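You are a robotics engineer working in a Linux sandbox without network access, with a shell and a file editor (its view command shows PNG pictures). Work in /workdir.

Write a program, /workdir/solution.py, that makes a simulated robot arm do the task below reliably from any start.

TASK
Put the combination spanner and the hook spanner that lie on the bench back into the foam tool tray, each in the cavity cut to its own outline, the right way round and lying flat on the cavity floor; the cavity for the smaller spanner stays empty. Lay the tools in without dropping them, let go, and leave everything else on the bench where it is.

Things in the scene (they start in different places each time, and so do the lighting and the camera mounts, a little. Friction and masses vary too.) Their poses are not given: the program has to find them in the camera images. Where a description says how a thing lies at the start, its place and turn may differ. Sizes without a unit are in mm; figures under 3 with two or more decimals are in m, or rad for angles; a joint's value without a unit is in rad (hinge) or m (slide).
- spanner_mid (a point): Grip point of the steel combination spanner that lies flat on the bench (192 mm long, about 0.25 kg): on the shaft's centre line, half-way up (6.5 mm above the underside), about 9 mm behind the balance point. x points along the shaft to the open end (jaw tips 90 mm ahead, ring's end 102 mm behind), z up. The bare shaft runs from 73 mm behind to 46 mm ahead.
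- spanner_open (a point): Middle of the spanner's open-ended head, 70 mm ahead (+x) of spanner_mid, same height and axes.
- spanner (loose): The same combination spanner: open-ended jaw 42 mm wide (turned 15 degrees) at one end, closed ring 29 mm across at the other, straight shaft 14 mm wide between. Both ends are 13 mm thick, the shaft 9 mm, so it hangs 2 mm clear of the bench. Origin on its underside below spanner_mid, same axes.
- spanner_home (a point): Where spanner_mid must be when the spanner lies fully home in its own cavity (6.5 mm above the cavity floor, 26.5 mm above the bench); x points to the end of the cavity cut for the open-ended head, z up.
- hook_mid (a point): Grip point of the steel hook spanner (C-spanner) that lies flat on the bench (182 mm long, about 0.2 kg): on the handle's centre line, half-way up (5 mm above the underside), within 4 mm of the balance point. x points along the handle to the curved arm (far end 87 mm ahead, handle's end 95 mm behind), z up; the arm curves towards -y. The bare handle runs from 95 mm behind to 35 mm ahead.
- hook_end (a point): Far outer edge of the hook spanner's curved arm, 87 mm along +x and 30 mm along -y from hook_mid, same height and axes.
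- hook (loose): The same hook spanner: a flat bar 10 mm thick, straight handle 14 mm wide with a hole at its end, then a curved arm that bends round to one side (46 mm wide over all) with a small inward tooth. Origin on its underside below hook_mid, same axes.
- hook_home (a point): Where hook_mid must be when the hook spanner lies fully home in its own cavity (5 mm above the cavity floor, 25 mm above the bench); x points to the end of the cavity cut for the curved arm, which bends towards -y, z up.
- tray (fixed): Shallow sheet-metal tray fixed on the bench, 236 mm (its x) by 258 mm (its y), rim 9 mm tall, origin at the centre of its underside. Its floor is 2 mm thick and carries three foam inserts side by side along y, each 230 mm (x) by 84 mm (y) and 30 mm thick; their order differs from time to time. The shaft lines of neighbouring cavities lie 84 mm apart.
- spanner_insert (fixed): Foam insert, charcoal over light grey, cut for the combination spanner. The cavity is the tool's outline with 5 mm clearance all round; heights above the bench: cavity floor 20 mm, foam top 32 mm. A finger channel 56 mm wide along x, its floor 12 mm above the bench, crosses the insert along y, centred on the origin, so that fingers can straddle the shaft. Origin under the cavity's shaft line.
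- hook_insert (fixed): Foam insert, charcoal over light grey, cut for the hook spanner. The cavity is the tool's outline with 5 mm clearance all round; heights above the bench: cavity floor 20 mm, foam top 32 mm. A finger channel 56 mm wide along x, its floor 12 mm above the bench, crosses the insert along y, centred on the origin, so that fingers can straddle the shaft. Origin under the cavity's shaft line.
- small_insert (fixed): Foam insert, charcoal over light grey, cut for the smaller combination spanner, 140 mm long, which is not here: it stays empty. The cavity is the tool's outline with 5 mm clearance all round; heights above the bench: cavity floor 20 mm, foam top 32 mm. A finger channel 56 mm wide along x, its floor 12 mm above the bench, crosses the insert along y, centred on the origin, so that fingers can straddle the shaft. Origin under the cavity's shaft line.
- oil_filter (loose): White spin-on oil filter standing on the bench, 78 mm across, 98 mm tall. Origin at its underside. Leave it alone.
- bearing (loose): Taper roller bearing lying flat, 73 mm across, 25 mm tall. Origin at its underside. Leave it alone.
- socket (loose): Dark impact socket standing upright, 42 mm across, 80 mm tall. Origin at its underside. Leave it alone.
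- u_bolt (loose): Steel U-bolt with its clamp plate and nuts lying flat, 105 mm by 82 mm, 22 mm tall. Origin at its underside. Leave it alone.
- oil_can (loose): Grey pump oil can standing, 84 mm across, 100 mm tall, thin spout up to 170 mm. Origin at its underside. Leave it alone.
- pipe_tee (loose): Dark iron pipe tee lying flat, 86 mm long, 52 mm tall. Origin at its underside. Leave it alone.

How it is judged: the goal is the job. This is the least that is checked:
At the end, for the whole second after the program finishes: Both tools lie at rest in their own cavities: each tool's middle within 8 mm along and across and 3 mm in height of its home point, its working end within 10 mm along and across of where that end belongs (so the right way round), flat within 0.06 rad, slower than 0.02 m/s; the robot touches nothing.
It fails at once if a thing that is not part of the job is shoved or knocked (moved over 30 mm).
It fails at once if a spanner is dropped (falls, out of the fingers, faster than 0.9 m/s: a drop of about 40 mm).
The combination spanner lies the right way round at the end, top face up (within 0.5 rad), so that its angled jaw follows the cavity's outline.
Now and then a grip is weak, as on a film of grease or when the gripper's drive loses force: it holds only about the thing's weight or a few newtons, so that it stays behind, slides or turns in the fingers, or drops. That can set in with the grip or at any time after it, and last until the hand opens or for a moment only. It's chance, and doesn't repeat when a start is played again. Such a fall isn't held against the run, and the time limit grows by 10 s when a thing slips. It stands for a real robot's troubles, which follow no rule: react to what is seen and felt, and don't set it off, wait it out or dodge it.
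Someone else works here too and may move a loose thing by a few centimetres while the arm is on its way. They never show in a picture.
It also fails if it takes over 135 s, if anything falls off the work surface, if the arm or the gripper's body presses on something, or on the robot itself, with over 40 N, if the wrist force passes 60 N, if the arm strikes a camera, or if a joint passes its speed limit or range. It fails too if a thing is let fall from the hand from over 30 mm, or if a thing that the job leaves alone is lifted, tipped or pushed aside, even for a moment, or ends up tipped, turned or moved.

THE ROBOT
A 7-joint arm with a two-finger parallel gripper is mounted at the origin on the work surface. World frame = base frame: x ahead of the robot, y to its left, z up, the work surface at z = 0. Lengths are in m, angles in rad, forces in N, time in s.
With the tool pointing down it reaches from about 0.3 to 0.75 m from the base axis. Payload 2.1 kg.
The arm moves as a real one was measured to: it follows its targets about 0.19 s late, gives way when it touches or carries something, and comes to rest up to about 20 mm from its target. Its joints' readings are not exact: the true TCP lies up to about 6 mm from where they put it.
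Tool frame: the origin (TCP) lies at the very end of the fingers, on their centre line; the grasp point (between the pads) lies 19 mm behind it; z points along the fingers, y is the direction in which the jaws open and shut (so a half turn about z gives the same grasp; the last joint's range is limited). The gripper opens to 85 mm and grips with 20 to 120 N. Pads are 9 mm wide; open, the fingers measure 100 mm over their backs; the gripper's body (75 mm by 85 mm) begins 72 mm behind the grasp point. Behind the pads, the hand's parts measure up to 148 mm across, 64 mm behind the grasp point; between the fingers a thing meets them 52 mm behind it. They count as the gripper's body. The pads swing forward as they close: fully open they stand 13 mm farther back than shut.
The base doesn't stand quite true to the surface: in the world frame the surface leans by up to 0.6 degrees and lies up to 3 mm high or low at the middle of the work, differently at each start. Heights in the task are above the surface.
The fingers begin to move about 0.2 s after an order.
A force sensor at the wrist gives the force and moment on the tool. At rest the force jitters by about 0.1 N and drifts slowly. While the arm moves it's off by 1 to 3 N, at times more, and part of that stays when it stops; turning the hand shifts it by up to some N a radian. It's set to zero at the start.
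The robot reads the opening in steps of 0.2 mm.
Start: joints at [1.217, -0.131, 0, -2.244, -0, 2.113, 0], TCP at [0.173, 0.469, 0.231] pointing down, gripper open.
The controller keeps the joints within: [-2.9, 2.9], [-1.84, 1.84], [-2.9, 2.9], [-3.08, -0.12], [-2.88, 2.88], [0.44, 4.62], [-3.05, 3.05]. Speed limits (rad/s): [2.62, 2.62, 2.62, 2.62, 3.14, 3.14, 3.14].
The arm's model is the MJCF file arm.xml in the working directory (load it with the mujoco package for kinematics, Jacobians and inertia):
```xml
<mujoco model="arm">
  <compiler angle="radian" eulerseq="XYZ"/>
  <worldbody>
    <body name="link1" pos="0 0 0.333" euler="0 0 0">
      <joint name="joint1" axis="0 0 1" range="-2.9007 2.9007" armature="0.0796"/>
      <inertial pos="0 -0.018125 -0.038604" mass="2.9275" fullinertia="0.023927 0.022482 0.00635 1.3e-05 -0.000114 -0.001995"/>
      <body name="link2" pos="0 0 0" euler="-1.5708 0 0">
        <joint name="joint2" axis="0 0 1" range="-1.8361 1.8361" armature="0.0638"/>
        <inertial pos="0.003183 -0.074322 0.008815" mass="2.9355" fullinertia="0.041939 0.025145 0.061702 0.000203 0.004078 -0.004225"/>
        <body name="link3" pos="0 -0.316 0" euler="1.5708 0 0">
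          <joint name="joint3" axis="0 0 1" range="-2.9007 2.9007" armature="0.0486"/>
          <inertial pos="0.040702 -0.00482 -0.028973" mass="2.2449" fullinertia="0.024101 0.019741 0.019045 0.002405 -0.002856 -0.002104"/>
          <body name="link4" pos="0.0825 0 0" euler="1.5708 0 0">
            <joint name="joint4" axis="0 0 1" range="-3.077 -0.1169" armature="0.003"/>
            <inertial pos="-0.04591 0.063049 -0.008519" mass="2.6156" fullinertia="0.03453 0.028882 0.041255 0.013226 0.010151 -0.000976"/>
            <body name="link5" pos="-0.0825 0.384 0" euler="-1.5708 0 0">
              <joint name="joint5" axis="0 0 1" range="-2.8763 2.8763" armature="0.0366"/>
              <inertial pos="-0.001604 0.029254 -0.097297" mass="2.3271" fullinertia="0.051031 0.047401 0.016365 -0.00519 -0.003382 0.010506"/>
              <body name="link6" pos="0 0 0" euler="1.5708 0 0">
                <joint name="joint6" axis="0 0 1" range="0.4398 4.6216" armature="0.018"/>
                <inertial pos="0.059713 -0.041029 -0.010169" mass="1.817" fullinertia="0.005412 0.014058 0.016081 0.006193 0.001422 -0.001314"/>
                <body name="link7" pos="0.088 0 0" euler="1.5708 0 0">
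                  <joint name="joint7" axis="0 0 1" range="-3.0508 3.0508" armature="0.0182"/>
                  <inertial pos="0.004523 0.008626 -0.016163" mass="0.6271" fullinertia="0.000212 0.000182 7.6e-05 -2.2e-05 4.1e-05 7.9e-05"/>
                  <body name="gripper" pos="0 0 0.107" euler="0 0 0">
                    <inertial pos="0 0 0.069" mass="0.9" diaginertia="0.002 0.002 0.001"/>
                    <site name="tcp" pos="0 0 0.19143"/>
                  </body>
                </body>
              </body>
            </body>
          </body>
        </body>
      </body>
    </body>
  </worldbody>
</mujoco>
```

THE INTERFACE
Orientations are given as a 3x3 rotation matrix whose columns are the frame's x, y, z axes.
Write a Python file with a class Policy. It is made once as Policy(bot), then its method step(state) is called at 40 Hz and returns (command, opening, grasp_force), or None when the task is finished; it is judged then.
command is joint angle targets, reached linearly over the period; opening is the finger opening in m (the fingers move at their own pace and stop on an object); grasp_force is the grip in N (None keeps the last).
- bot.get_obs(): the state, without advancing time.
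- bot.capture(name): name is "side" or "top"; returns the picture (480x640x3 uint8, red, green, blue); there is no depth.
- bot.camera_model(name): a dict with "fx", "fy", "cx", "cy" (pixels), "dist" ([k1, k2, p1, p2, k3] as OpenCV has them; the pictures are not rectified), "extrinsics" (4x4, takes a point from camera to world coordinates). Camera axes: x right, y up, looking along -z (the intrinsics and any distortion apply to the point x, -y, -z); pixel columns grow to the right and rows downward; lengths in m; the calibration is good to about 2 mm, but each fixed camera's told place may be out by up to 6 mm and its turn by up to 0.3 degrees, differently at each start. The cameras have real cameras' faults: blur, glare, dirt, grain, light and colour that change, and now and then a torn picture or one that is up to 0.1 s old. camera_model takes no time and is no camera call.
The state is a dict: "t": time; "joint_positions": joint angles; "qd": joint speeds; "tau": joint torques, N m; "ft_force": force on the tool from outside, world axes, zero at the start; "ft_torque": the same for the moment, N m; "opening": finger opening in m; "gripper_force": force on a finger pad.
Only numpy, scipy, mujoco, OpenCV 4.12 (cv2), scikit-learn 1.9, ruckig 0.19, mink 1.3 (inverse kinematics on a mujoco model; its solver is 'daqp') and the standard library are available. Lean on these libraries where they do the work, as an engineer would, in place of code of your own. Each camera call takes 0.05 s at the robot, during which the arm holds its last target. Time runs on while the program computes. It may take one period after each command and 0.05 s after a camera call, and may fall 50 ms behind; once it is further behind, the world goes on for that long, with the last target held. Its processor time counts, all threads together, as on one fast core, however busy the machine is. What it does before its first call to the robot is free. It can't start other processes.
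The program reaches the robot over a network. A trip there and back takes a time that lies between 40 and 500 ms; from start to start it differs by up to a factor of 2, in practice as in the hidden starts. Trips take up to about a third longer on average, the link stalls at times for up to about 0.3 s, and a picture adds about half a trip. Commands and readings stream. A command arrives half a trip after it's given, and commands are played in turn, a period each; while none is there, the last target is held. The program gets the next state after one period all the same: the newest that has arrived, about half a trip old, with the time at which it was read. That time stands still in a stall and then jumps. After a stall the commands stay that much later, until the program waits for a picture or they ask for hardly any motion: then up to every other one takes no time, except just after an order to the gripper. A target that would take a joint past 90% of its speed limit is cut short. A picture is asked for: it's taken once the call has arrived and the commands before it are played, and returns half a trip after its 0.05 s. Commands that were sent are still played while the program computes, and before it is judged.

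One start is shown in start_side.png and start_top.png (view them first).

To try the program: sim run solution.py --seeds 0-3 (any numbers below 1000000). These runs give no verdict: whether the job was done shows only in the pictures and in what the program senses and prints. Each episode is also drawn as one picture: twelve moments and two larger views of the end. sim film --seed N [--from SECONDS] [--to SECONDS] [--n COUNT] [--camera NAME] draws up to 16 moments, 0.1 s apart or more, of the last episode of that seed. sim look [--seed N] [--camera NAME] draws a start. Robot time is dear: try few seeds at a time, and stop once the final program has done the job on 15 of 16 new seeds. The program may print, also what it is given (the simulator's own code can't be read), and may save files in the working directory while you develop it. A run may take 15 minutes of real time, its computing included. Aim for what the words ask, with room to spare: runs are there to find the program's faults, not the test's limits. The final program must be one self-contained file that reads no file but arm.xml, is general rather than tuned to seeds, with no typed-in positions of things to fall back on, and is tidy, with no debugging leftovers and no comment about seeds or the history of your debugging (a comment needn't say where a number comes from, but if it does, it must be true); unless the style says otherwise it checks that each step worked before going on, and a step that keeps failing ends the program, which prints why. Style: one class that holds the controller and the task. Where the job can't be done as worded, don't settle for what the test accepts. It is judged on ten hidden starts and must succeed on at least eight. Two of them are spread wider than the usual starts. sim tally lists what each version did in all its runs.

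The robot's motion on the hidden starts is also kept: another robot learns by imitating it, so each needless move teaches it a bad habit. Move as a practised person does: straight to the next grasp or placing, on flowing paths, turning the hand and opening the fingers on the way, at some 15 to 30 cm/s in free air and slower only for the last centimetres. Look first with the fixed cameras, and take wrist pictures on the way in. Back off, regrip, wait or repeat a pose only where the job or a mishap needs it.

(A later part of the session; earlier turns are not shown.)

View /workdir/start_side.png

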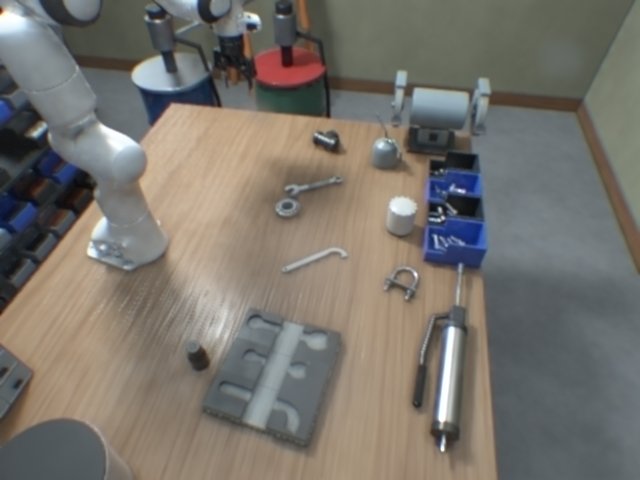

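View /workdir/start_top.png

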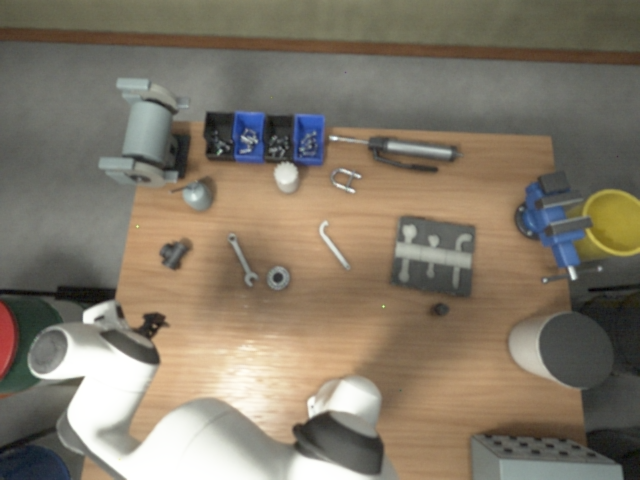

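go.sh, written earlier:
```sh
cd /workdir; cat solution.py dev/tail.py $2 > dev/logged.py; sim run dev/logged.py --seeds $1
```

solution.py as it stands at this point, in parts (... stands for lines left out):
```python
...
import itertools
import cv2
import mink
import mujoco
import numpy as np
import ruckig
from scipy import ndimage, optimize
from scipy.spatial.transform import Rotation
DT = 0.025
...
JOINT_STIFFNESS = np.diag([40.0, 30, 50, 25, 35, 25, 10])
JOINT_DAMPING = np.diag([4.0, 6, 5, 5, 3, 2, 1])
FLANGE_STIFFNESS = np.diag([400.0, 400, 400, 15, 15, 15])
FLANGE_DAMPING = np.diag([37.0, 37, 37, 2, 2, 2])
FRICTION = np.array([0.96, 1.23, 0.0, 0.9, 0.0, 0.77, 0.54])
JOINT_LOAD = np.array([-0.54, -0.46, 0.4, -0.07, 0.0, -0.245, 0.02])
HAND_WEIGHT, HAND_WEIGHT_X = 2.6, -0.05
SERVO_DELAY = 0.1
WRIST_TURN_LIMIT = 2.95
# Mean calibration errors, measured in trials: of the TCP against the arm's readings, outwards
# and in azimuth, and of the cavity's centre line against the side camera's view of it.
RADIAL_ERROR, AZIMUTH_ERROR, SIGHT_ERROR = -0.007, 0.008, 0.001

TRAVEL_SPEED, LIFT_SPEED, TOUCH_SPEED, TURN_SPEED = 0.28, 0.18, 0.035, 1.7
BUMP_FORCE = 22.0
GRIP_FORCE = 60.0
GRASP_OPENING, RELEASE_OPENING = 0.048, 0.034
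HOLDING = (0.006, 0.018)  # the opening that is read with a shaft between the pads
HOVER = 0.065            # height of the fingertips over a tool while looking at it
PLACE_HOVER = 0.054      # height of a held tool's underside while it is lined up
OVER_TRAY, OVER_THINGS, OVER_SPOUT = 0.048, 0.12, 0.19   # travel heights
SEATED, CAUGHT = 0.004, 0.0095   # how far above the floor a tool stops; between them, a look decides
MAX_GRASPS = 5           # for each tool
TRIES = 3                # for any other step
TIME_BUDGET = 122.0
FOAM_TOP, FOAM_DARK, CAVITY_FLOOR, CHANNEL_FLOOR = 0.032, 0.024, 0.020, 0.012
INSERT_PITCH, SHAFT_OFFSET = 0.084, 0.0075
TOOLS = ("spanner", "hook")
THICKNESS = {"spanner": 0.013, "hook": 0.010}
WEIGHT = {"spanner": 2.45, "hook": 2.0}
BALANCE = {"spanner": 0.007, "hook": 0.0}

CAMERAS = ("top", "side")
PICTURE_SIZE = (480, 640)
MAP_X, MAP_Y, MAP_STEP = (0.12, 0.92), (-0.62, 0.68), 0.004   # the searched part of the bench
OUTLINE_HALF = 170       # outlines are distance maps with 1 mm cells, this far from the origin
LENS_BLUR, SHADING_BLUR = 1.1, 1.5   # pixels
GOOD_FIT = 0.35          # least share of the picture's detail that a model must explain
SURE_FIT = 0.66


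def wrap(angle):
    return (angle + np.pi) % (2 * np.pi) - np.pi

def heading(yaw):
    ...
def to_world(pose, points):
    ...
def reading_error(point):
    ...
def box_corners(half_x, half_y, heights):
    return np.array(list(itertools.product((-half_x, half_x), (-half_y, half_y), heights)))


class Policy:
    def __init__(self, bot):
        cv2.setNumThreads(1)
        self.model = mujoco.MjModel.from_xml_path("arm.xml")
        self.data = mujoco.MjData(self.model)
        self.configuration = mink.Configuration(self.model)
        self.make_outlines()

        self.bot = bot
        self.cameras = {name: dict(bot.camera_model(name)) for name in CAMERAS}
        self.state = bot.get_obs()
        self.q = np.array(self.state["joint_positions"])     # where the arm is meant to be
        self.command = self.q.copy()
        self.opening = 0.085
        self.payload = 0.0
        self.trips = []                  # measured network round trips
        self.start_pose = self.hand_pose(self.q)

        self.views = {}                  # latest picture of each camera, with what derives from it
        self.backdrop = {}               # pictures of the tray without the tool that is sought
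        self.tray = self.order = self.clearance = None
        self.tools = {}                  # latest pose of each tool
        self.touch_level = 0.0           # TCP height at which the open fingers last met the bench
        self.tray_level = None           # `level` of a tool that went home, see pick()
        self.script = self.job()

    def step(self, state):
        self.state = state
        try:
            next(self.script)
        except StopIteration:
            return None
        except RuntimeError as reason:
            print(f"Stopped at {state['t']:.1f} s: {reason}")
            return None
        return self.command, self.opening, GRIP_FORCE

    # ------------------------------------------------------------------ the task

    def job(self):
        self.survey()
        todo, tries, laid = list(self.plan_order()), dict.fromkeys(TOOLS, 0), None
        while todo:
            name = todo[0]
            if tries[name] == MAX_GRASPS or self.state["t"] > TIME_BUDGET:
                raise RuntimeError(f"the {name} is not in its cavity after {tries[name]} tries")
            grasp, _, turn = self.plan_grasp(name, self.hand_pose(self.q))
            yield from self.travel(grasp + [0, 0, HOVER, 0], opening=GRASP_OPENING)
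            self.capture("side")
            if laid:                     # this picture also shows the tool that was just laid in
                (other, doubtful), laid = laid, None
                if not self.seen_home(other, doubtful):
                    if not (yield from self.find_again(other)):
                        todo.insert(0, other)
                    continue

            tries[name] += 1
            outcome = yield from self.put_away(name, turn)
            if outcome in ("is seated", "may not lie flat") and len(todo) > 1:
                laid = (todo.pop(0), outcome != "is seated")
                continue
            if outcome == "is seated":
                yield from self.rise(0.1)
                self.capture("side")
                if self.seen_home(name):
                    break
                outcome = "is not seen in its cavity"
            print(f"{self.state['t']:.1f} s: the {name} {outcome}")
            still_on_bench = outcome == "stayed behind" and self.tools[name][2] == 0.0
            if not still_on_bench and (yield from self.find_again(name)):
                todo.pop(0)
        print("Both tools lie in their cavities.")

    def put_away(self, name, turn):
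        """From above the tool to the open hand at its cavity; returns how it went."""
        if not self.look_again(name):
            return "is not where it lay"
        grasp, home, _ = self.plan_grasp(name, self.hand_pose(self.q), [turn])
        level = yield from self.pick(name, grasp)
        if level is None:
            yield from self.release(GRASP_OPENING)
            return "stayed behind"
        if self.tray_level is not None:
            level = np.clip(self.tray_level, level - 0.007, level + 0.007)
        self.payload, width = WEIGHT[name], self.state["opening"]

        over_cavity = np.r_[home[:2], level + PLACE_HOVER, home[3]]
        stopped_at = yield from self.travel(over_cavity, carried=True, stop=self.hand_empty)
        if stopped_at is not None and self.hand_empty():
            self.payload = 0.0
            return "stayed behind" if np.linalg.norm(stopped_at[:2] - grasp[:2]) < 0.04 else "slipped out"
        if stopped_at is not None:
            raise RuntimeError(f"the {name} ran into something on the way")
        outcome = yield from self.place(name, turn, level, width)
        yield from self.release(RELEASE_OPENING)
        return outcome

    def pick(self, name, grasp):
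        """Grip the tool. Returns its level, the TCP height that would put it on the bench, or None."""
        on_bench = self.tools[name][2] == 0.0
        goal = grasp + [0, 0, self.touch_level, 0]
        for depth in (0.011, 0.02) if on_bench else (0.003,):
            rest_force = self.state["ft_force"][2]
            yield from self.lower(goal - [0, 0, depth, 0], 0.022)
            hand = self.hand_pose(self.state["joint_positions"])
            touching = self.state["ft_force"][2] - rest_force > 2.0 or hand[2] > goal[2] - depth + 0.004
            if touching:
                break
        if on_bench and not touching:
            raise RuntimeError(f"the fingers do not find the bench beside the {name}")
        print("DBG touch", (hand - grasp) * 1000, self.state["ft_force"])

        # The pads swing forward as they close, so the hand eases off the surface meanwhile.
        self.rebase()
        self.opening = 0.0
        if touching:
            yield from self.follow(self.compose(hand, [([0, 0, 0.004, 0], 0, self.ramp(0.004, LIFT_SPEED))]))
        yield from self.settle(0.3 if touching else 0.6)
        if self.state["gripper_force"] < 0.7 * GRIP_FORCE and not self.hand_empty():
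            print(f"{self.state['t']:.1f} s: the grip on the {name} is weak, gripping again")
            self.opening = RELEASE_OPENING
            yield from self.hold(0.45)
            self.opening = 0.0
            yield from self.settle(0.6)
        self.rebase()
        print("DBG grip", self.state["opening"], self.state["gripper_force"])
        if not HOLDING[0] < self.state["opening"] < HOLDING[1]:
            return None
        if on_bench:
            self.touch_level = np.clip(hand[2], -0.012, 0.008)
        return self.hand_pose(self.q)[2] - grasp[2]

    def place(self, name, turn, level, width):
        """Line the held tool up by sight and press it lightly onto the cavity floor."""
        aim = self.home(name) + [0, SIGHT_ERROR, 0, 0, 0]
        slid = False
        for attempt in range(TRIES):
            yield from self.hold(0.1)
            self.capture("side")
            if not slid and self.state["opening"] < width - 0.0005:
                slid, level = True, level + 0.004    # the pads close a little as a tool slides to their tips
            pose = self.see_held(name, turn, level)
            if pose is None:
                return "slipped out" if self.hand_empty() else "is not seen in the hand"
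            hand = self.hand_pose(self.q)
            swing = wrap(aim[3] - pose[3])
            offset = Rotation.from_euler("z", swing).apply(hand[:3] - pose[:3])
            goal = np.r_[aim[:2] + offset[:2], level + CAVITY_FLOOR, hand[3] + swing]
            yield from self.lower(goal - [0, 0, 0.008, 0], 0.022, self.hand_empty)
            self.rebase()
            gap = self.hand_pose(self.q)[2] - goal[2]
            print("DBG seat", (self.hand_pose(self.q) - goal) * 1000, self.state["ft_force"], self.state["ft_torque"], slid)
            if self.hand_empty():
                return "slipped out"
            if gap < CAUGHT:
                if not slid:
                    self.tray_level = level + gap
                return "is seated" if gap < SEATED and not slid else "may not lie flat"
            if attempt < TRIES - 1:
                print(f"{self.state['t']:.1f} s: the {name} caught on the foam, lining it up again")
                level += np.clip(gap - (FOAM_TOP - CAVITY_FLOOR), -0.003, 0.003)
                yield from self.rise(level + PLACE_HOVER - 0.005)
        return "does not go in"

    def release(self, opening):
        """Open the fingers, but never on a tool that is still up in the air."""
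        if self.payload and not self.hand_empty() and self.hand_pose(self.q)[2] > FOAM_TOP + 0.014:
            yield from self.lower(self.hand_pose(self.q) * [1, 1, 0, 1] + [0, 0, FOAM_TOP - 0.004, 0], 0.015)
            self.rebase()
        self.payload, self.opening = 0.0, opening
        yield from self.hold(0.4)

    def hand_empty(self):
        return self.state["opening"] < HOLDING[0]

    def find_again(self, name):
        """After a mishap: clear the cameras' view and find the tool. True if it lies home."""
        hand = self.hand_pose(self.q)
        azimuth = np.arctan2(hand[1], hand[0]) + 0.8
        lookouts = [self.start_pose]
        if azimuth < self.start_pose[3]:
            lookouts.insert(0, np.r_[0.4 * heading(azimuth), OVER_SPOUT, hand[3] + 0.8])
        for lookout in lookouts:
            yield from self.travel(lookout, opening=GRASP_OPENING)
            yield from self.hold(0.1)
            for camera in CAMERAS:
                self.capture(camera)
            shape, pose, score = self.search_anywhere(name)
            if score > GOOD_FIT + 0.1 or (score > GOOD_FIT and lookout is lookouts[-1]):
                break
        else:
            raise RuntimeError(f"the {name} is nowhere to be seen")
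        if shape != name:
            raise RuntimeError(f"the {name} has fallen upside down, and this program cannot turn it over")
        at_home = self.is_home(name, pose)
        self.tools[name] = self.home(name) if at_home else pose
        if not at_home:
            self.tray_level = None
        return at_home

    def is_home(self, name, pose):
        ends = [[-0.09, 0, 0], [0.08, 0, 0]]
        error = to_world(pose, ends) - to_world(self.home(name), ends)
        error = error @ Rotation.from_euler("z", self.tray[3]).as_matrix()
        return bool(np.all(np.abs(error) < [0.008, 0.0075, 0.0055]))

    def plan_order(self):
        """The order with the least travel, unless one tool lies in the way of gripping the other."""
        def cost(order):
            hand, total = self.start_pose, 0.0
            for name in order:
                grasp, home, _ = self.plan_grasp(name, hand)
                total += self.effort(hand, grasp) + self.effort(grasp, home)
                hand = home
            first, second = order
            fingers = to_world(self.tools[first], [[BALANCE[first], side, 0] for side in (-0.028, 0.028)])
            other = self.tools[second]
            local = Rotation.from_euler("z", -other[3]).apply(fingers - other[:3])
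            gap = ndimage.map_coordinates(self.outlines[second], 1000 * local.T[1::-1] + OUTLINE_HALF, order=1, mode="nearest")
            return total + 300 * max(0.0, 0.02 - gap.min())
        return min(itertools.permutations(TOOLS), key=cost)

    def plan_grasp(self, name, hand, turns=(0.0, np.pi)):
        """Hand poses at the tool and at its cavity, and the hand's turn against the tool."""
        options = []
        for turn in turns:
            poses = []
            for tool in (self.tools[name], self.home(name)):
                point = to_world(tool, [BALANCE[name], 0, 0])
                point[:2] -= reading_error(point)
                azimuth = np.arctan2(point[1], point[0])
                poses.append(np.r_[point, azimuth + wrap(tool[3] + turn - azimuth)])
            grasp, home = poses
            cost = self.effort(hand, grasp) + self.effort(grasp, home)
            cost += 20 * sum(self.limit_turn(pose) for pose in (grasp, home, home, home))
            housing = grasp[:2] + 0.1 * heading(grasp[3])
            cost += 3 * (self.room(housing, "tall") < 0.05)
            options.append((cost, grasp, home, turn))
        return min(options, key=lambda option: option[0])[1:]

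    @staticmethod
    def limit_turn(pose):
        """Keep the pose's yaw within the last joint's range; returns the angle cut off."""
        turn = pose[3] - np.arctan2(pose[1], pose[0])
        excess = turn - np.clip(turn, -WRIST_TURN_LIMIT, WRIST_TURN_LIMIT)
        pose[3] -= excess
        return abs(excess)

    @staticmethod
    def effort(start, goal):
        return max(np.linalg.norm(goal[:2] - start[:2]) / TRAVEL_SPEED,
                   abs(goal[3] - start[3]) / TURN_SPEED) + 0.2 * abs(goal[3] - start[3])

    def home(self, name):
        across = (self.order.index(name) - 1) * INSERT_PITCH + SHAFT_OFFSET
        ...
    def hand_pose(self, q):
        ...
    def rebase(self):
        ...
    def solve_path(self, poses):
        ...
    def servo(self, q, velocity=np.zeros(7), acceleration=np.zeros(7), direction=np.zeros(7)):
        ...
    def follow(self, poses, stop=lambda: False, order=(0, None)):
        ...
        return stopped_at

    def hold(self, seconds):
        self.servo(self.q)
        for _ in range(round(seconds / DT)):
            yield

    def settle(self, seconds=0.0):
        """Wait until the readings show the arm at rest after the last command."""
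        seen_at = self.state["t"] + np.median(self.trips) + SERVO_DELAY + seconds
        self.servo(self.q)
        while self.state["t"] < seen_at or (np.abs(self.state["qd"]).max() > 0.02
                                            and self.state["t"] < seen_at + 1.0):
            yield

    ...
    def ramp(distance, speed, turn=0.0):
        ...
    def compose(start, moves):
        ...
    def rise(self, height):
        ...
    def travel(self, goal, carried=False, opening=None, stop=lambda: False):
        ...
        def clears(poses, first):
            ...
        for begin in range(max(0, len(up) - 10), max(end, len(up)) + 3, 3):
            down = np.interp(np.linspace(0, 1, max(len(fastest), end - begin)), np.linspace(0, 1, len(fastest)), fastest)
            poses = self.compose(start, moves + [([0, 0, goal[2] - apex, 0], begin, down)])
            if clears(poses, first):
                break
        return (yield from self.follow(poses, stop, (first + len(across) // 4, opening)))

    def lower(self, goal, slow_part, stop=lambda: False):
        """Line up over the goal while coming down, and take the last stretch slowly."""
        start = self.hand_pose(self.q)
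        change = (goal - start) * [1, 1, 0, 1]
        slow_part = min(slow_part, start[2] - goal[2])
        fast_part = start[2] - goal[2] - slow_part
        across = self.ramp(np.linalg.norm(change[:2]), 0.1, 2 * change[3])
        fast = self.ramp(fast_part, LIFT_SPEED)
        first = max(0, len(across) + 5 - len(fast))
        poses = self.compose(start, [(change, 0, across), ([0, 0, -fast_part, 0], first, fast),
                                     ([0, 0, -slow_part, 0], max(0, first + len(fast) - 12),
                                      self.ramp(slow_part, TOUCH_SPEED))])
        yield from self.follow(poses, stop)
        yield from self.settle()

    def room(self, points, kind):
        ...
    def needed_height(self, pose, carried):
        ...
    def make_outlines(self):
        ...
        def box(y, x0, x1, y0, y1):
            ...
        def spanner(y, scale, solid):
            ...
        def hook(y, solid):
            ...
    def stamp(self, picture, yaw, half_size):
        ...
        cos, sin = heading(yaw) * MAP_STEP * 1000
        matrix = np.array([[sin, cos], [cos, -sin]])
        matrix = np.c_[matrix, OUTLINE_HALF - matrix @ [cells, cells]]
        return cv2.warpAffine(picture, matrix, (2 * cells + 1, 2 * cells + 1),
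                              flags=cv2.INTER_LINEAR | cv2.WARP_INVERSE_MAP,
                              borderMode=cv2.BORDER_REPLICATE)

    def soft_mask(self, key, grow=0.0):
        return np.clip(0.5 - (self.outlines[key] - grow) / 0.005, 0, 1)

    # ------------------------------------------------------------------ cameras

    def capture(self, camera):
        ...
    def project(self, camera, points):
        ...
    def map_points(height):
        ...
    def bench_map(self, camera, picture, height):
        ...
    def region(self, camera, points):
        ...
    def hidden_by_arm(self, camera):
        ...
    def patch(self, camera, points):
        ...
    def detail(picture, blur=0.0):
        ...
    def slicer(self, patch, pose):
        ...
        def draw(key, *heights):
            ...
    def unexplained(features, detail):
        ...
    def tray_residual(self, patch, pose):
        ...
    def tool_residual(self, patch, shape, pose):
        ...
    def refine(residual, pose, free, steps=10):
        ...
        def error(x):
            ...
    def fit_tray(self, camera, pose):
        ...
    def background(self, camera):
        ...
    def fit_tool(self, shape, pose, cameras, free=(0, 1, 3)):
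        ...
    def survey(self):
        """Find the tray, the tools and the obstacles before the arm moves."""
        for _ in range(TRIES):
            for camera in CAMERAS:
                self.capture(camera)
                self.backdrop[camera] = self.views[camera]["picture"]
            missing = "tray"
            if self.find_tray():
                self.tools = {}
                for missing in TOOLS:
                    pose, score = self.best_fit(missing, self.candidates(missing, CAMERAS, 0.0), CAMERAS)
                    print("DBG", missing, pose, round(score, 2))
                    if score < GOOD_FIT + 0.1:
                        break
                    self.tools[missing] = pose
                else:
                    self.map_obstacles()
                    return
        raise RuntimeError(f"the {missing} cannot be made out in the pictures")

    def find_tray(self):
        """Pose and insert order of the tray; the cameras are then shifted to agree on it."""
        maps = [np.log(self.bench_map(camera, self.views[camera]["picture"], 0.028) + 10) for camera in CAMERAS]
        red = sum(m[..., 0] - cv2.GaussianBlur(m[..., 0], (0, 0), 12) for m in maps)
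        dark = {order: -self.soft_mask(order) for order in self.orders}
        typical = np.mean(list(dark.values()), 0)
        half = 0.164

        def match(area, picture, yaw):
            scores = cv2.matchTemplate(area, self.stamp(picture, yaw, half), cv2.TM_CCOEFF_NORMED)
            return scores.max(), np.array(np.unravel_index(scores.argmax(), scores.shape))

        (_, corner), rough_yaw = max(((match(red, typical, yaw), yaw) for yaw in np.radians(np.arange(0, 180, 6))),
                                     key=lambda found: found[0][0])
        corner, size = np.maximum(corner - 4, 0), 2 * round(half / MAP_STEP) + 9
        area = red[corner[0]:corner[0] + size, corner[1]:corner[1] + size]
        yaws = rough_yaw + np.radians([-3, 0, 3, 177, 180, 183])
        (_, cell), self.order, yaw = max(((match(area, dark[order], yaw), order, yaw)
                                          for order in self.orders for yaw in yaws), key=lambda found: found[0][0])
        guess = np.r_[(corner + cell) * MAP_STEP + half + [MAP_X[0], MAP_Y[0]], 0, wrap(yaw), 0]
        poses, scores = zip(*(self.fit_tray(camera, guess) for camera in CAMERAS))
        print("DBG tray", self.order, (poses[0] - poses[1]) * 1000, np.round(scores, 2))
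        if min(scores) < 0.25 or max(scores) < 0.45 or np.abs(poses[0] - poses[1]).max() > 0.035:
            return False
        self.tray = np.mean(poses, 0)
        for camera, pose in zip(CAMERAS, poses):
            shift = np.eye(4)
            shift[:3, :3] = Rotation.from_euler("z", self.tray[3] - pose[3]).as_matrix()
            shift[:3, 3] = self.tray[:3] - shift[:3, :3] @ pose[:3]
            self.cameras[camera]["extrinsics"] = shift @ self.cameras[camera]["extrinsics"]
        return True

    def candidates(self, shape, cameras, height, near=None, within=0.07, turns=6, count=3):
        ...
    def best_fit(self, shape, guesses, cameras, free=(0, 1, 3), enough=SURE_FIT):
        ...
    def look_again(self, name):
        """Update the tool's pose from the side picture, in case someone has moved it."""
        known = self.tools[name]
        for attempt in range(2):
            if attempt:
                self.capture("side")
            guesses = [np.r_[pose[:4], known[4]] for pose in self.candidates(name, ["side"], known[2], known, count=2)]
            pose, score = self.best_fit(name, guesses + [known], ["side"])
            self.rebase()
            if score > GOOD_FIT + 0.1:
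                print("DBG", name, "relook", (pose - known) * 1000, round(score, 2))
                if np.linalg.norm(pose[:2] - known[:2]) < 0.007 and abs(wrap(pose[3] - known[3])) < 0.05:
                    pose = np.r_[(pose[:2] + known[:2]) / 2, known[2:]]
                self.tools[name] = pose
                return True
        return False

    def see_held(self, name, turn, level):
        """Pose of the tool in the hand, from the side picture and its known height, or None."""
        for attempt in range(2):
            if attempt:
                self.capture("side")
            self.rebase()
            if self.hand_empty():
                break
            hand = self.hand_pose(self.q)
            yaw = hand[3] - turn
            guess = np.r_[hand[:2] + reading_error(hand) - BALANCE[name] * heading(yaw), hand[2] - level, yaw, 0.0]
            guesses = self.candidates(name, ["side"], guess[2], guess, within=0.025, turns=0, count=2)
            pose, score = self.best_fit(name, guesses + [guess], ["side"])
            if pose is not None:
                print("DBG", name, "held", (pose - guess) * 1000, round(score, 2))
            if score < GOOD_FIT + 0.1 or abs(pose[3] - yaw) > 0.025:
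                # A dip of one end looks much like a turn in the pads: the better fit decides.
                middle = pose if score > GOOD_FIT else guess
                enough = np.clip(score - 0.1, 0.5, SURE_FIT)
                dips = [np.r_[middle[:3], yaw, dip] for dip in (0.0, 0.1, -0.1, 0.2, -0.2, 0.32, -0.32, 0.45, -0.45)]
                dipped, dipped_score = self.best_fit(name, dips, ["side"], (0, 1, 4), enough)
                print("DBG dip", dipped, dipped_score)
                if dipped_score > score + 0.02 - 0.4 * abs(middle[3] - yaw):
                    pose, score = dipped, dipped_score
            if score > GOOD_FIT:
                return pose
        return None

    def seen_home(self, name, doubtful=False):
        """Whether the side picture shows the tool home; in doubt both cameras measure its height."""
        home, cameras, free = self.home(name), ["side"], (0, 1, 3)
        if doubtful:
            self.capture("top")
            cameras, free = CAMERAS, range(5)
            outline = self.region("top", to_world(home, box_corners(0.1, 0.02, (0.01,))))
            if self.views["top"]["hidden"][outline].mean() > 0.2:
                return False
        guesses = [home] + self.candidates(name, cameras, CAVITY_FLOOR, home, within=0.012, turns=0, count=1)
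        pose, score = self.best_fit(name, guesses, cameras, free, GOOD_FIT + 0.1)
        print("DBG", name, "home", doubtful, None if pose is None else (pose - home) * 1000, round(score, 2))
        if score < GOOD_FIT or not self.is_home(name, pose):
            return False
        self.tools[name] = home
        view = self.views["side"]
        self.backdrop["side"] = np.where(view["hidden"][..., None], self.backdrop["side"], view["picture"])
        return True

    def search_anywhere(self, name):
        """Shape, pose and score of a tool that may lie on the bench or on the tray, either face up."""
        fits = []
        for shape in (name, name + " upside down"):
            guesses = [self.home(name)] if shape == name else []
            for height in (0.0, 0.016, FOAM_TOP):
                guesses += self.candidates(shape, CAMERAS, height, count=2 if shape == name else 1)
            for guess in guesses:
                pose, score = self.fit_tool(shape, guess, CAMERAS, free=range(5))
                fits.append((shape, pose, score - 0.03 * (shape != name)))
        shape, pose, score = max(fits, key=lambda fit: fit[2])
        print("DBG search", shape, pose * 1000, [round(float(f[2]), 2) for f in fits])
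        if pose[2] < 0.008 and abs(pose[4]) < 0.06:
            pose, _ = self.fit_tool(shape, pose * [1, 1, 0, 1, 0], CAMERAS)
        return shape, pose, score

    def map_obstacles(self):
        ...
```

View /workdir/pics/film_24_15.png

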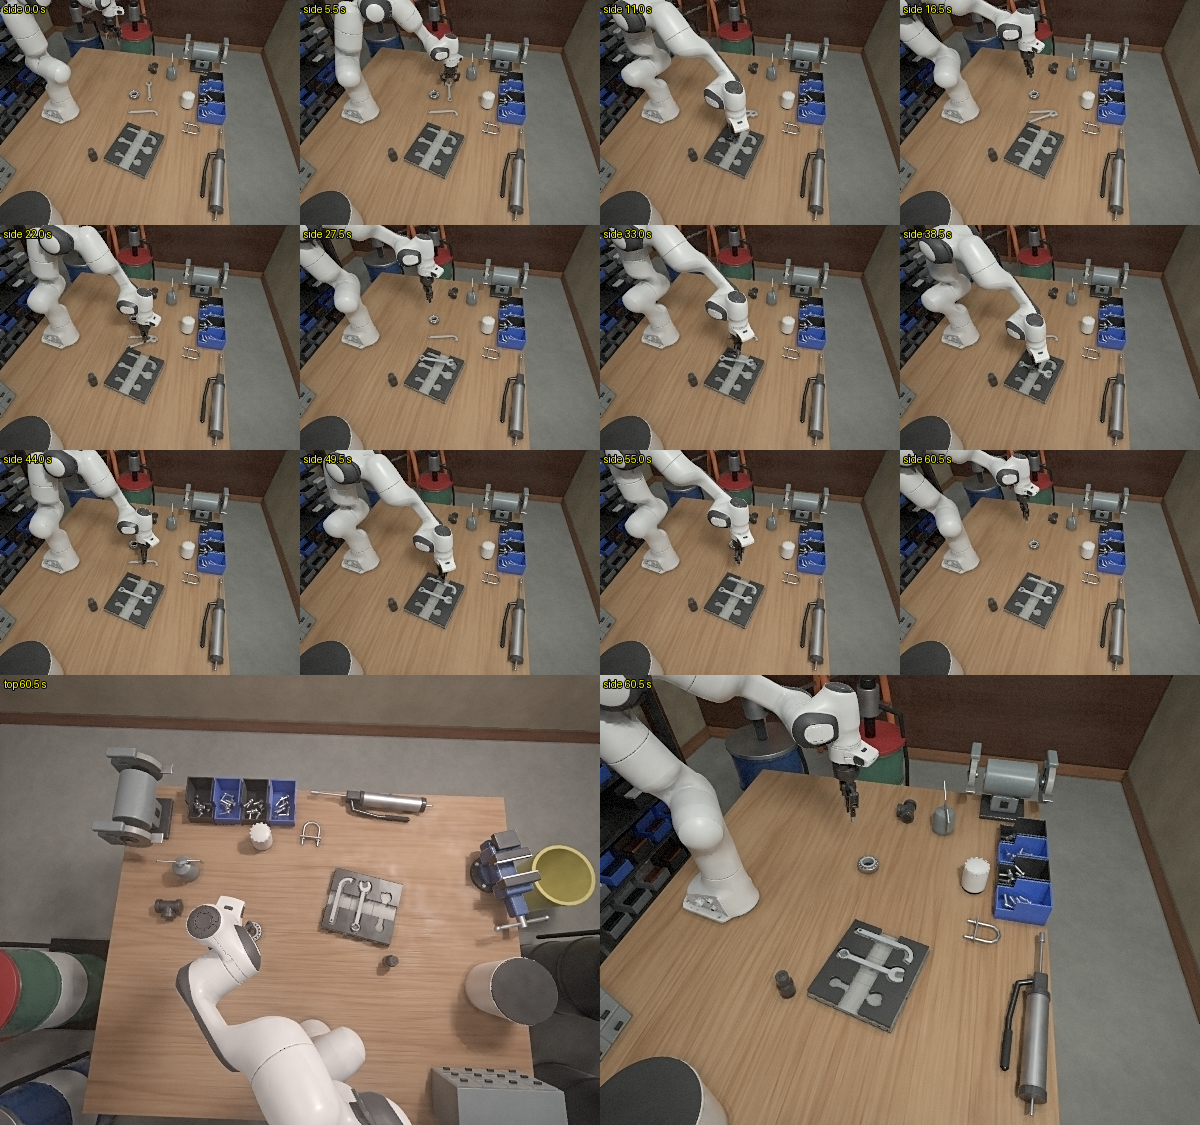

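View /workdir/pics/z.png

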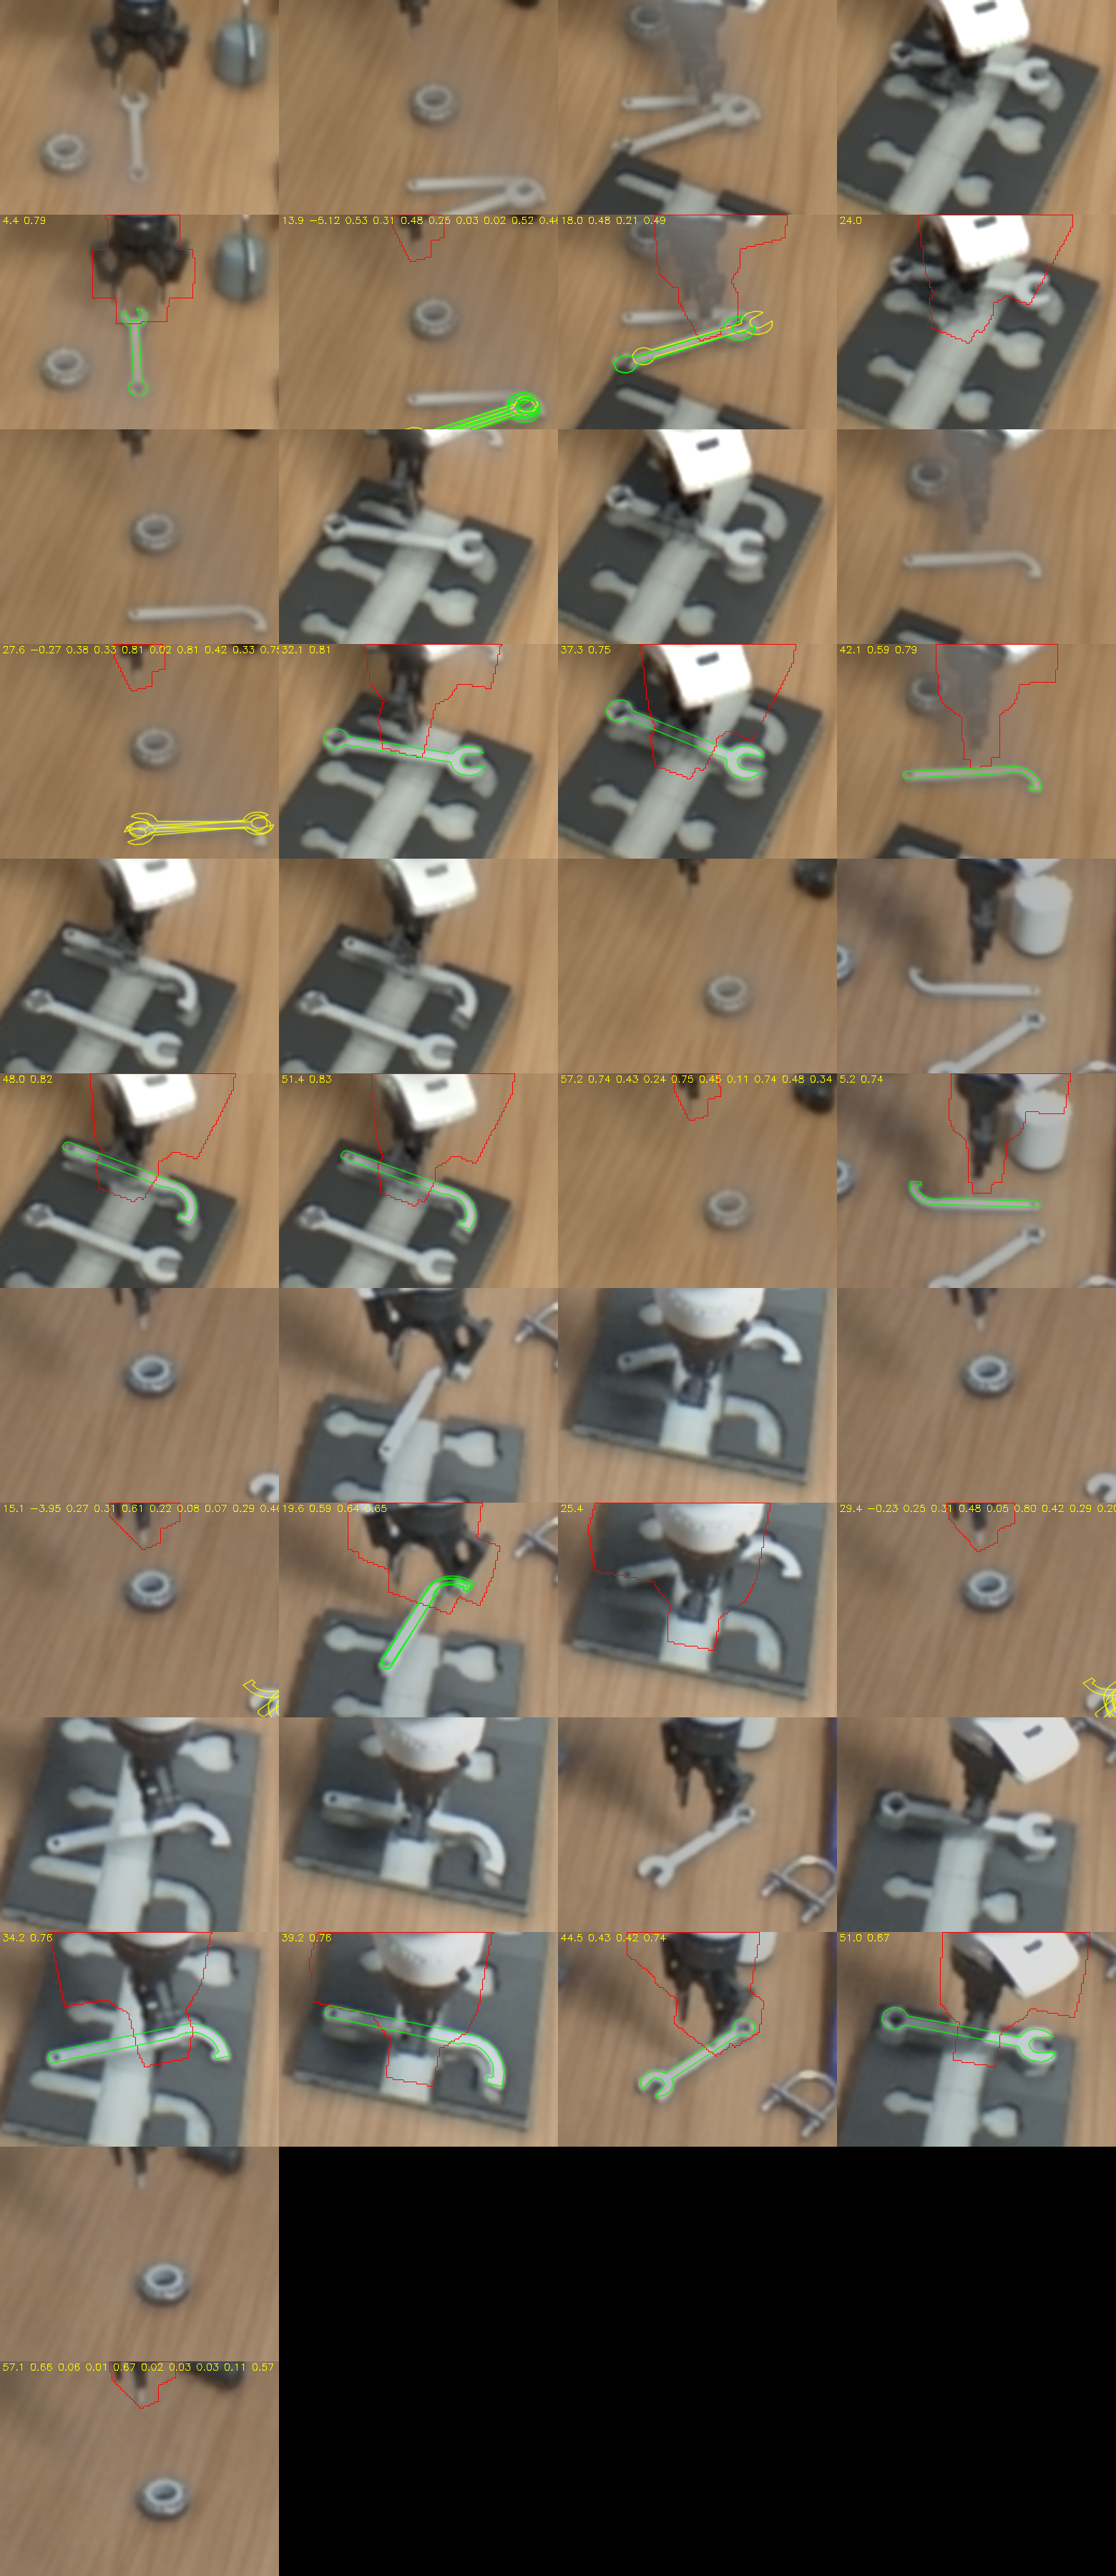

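```bash
cd /workdir; python - <<'E'
s=open('solution.py').read()
def cut(a,b,new):
    global s
    i=s.index(a); j=s.index(b,i) if b else len(s); s=s[:i]+new+s[j:]
def rep(a,b):
    global s
    assert s.count(a)==1,(a,s.count(a)); s=s.replace(a,b)
rep('grasp, _, turn = self.plan_grasp(name, self.hand_pose(self.q))','grasp, home, turn = self.plan_grasp(name, self.hand_pose(self.q))')
rep('grasp + [0, 0, HOVER, 0], opening=GRASP_OPENING)','grasp + [0, 0, HOVER, 0], opening=self.finger_room(name))')
rep('self.put_away(name, turn)','self.put_away(name, home, turn)')
rep('def put_away(self, name, turn)','def put_away(self, name, home, turn)')
rep('''        grasp, home, _ = self.plan_grasp(name, self.hand_pose(self.q), [turn])
''','''        grasp = self.hand_for(name, self.tools[name], turn, near_yaw=self.hand_pose(self.q)[3])
        self.limit_turn(grasp)
''')
rep('''        if self.tray_level is not None:
            level''','''        if self.tray_level is not None and self.on_bench(name):
            level''')
rep('''                if not slid:
                    self.tray_level''','''                if self.on_bench(name) and not slid:
                    self.tray_level''')
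rep('''            still_on_bench = outcome == "stayed behind" and self.tools[name][2] == 0.0
            if not still_on_bench and (yield from self.find_again(name)):''','''            place_known = outcome == "stayed behind" and self.on_bench(name)
            if not place_known and (yield from self.find_again(name)):''')
cut('        on_bench = self.tools[name][2] == 0.0','        if on_bench and not touching','''        on_bench = self.on_bench(name)
        goal = grasp + [0, 0, self.touch_level, 0]
        rest_force = self.state["ft_force"][2]
        self.opening = self.finger_room(name)
        for depth in (0.011, 0.02) if on_bench else (0.0,):
            yield from self.lower(goal - [0, 0, depth, 0])
            yield from self.settle(until=lambda: self.state["ft_force"][2] - rest_force > 4.0)
            hand = self.hand_pose(self.state["joint_positions"])
            touching = self.state["ft_force"][2] - rest_force > 2.5 or hand[2] > goal[2] - depth + 0.004
            if touching:
                break
''')
rep('''        self.opening = 0.0
        if touching:
            yield from self.follow(self.compose(hand, [([0, 0, 0.004, 0], 0, self.ramp(0.004, LIFT_SPEED))]))
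        yield from self.settle(0.3 if touching else 0.6)''','''        swing, self.opening = 0.003 * (self.opening / GRASP_OPENING) ** 2, 0.0
        if touching:
            yield from self.rise(hand[2] + swing + 0.001)
        yield from self.settle(0.3 if touching else 0.6)''')
rep('''            yield from self.lower(goal - [0, 0, 0.008, 0], 0.022, self.hand_empty)
''','''            yield from self.lower(goal - [0, 0, 0.008, 0], self.hand_empty)
            yield from self.settle()
''')
rep('''[0, 0, FOAM_TOP - 0.004, 0], 0.015)
''','''[0, 0, FOAM_TOP - 0.004, 0])
            yield from self.settle()
''')
rep('def lower(self, goal, slow_part, stop','def lower(self, goal, stop')
rep('slow_part = min(slow_part, start[2] - goal[2])','slow_part = min(SLOW_STRETCH, start[2] - goal[2])')
rep('''        yield from self.follow(poses, stop)
        yield from self.settle()
''','''        yield from self.follow(poses, stop)
''')
rep('BUMP_FORCE = 22.0\n','SLOW_STRETCH = 0.022     # the end of a way down, taken at TOUCH_SPEED\nBUMP_FORCE = 22.0\n')
cut('    def settle(','    @staticmethod\n    def ramp','''    def settle(self, seconds=0.0, until=lambda: False):
        """Wait until the readings show the arm at rest, after the last command or with until() true."""
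        seen_at = self.state["t"] + np.median(self.trips) + SERVO_DELAY + seconds
        self.servo(self.q)
        while self.state["t"] < seen_at + 1.0:
            if np.abs(self.state["qd"]).max() < 0.02 and (self.state["t"] >= seen_at or until()):
                break
            yield

''')
rep('''    def hand_empty(self):''','''    def on_bench(self, name):
        return self.tools[name][2] == 0.0

    def hand_empty(self):''')
cut('    def plan_order(','    @staticmethod\n    def limit_turn','''    # ------------------------------------------------------------------ planning

    def plan_order(self):
        """The order with the least travel, unless one tool lies in the way of gripping the other."""
        def cost(order):
            hand, total = self.start_pose, 0.0
            for name in order:
                grasp, home, _ = self.plan_grasp(name, hand)
                total += self.effort(hand, grasp) + self.effort(grasp, home)
                hand = home
            return total + 200 * (GRASP_OPENING - self.finger_room(order[0]))
        return min(itertools.permutations(TOOLS), key=cost)

    def plan_grasp(self, name, hand):
        """Hand poses at the tool and at its cavity, and the hand's turn against the tool."""
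        options = []
        for turn in (0.0, np.pi):
            grasp, home = (self.hand_for(name, tool, turn) for tool in (self.tools[name], self.home(name)))
            cost = self.effort(hand, grasp) + self.effort(grasp, home)
            cost += 50 * self.limit_turn(grasp) + 300 * self.limit_turn(home)
            wrist_housing = grasp[:2] + 0.09 * heading(grasp[3])
            cost += 3 * (self.room(wrist_housing, "tall") < 0.04)
            options.append((cost, grasp, home, turn))
        return min(options, key=lambda option: option[0])[1:]

    @staticmethod
    def hand_for(name, tool, turn, near_yaw=None):
        """The hand pose, in the arm's readings, that grips a tool at its balance point."""
        point = to_world(tool, [BALANCE[name], 0, 0])
        point[:2] -= reading_error(point)
        if near_yaw is None:
            near_yaw = np.arctan2(point[1], point[0])
        return np.r_[point, near_yaw + wrap(tool[3] + turn - near_yaw)]

    def finger_room(self, name):
        """The widest useful opening at which the fingers miss the other tool and the tray."""
        obstacles = [(other, pose) for other, pose in self.tools.items() if other != name and self.on_bench(other)]
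        if self.on_bench(name):
            obstacles.append(("pan", self.tray))
        for opening in np.linspace(GRASP_OPENING, 0.026, 6):
            side = opening / 2 + 0.003
            fingers = to_world(self.tools[name], [[BALANCE[name], -side, 0], [BALANCE[name], side, 0]])
            if all(self.distance_to(key, pose, fingers).min() > 0.01 for key, pose in obstacles):
                break
        return float(opening)

''')
rep('''    def soft_mask(''','''    def distance_to(self, key, pose, points):
        """Level distance from points to the outline of a thing at pose; negative inside it."""
        local = Rotation.from_euler("z", -pose[3]).apply(points - pose[:3])
        cells = 1000 * local[..., 1::-1] + OUTLINE_HALF
        return ndimage.map_coordinates(self.outlines[key], cells.T, order=1, mode="nearest")

    def soft_mask(''')
rep('''            if score > GOOD_FIT + 0.1:
                print("DBG", name, "relook"''','''            if score > (GOOD_FIT if attempt else CLEAR_FIT):
                print("DBG", name, "relook"''')
rep('''        for _ in range(TRIES):
            for camera in CAMERAS:''','''        for attempt in range(TRIES):
            for camera in CAMERAS:''')
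rep('if score < GOOD_FIT + 0.1:\n                        break','if score < (GOOD_FIT if attempt else CLEAR_FIT):\n                        break')
s=s.replace('GOOD_FIT + 0.1','CLEAR_FIT')
cut('GOOD_FIT = 0.35','\n\n\ndef wrap','''# A fit's score is the share of the picture's detail that it explains.
FAINT_FIT, GOOD_FIT, CLEAR_FIT, SURE_FIT = 0.25, 0.35, 0.45, 0.66''')
rep('if min(scores) < 0.25 or max(scores) < 0.45','if min(scores) < FAINT_FIT or max(scores) < CLEAR_FIT')
rep('if score < GOOD_FIT or not self.is_home','if score < FAINT_FIT or not self.is_home')
rep('within=0.025, turns=0','within=0.035, turns=0')
cut('        fits = []\n        for shape in (name, name','        if pose[2] < 0.008','''        guesses = [self.home(name)]
        for height in (0.0, 0.016, FOAM_TOP):
            guesses += self.candidates(name, CAMERAS, height, count=2)
        fits = sorted((self.fit_tool(name, guess, CAMERAS, range(5)) for guess in guesses), key=lambda fit: -fit[1])
        shape, (pose, score) = name, fits[0]
        turned_over = name + " upside down"
        guesses = [pose] + self.candidates(turned_over, CAMERAS, pose[2], count=1)
        other_pose, other_score = self.best_fit(turned_over, guesses, CAMERAS, range(5), enough=1.0)
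        print("DBG search", pose * 1000, [round(float(f[1]), 2) for f in fits], other_score)
        if other_score > score + 0.03:
            shape, pose, score = turned_over, other_pose, other_score
''')
open('solution.py','w').write(s)
E
cat > dev/mis.py <<'E'
_L=Policy
class Policy(_L):
    # first sight of each held tool is falsified: a turn for the first tool, a shift for the second
    n=0; done=()
    def see_held(s,name,*a):
        p=super().see_held(name,*a)
        if p is not None and name not in s.done:
            s.done+=(name,); e=ERR[s.n]; s.n+=1; p=p+e; print('INJECT',e)
        return p
E
(cat dev/mis.py; echo 'ERR=np.array([[0,.004,0,.05,0],[0,-.008,0,0,0]])') > dev/d2.py; sh dev/go.sh 16-17 dev/d2.py | grep -v "DBG grip\|DBG spanner \[\|DBG hook \["
```

```text
seed 16: ran (29.4 s, 1.79 s of it while the program computed)
  peaks (forces smoothed over 0.04 s; joint_speed as a share of its limit): {'wrist_N': 9.49, 'joint_speed': 0.22}; upsets: ['spanner was moved 20 mm at 3.4 s']
  printed:
    DBG tray ('small', 'spanner', 'hook') [-3.78 -0.28  0.   -3.2   0.  ] [0.61 0.78]
    DBG spanner relook [19.36 -4.23  0.   -2.63  0.  ] 0.84
    DBG touch [ 0.58  0.39  1.36 -0.05] [-3.35 -1.69  7.04]
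    DBG spanner held [  3.1   -7.26   0.   -10.12   0.  ] 0.72
    INJECT [0.   0.   0.   0.05 0.  ]
    DBG seat [ 2.53 -1.45  9.03 -0.08] [-5.75  5.28  8.31] [ 0.78  0.75 -0.07] False
    DBG spanner home True [ 3.91  1.05 -0.13  5.78 -8.45] 0.53
    DBG hook relook [0.09 0.41 0.   3.68 0.  ] 0.85
    DBG touch [ 0.69 -0.01  1.88 -0.09] [-4.01 -1.16  6.49]
    DBG hook held [ 2.91 -1.56  0.    9.04  0.  ] 0.82
    INJECT [ 0.   -0.01  0.    0.    0.  ]
    DBG seat [ 0.76 -0.43 -5.82 -0.15] [-3.87  2.69 -0.99] [ 0.17  0.19 -0.12] False
    DBG hook home False [ 0.5   4.26  0.   -2.06  0.  ] 0.7
    Both tools lie in their cavities.
    /workdir/data/r_1799224547201.pkl
seed 17: ran (54.61 s, 4.07 s of it while the program computed)
  peaks (forces smoothed over 0.04 s; joint_speed as a share of its limit): {'wrist_N': 10.57, 'joint_speed': 0.41}
  printed:
    DBG tray ('small', 'hook', 'spanner') [-6.41 11.1   0.   -6.49  0.  ] [0.81 0.46]
    DBG hook relook [-0.48  0.73  0.   -3.23  0.  ] 0.8
    DBG touch [ 0.93  0.04  1.18 -0.05] [-0.86 -2.1   7.14]
    DBG hook held [-3.86  2.28  0.   -1.83  0.  ] 0.73
    INJECT [0.   0.   0.   0.05 0.  ]
    DBG seat [ 1.03 -0.46  6.85  0.21] [-3.79 -0.09  6.37] [ 0.8   0.2  -0.03] False
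    DBG hook home True [  0.09  -4.11   6.14 -65.58 -85.62] 0.58
    DBG search [ 521.53 -340.33   31.45 6151.18  -91.55] [0.67, 0.66, 0.6, 0.42, 0.42, 0.36, 0.32] 0.37444938880391865
    DBG hook relook [-0.18  0.4   0.   -1.43  0.  ] 0.59
    DBG touch [ 0.03 -0.21  1.27 -0.12] [ 2.03 -1.01 -0.02]
    DBG hook held [-2.81 -0.8   0.   23.28  0.  ] 0.63
    DBG seat [ 0.69 -0.74  2.55 -0.06] [ 1.14 -0.38  4.19] [0.28 0.53 0.09] False
    DBG hook home False [  1.02   1.29   0.   -33.51   0.  ] 0.58
    DBG spanner relook [0.13 1.09 0.   6.64 0.  ] 0.78
    DBG touch [ 1.15  0.53  3.87 -0.08] [ 0.16 -2.39  6.05]
    DBG spanner held [-6.17  3.27  0.    5.77  0.  ] 0.6
    INJECT [ 0.   -0.01  0.    0.    0.  ]
    DBG seat [ 0.5  -0.36 -5.18  0.03] [ 2.27 -1.2  -0.55] [0.09 0.16 0.09] False
    DBG spanner home False [ 0.84  5.8   0.   -1.91  0.  ] 0.65
    Both tools lie in their cavities.
    /workdir/data/r_1799224589684.pkl
seed 16 drawn, picture: /workdir/pics/film_26_16.png
seed 17 drawn, picture: /workdir/pics/film_26_17.png
2 run
```

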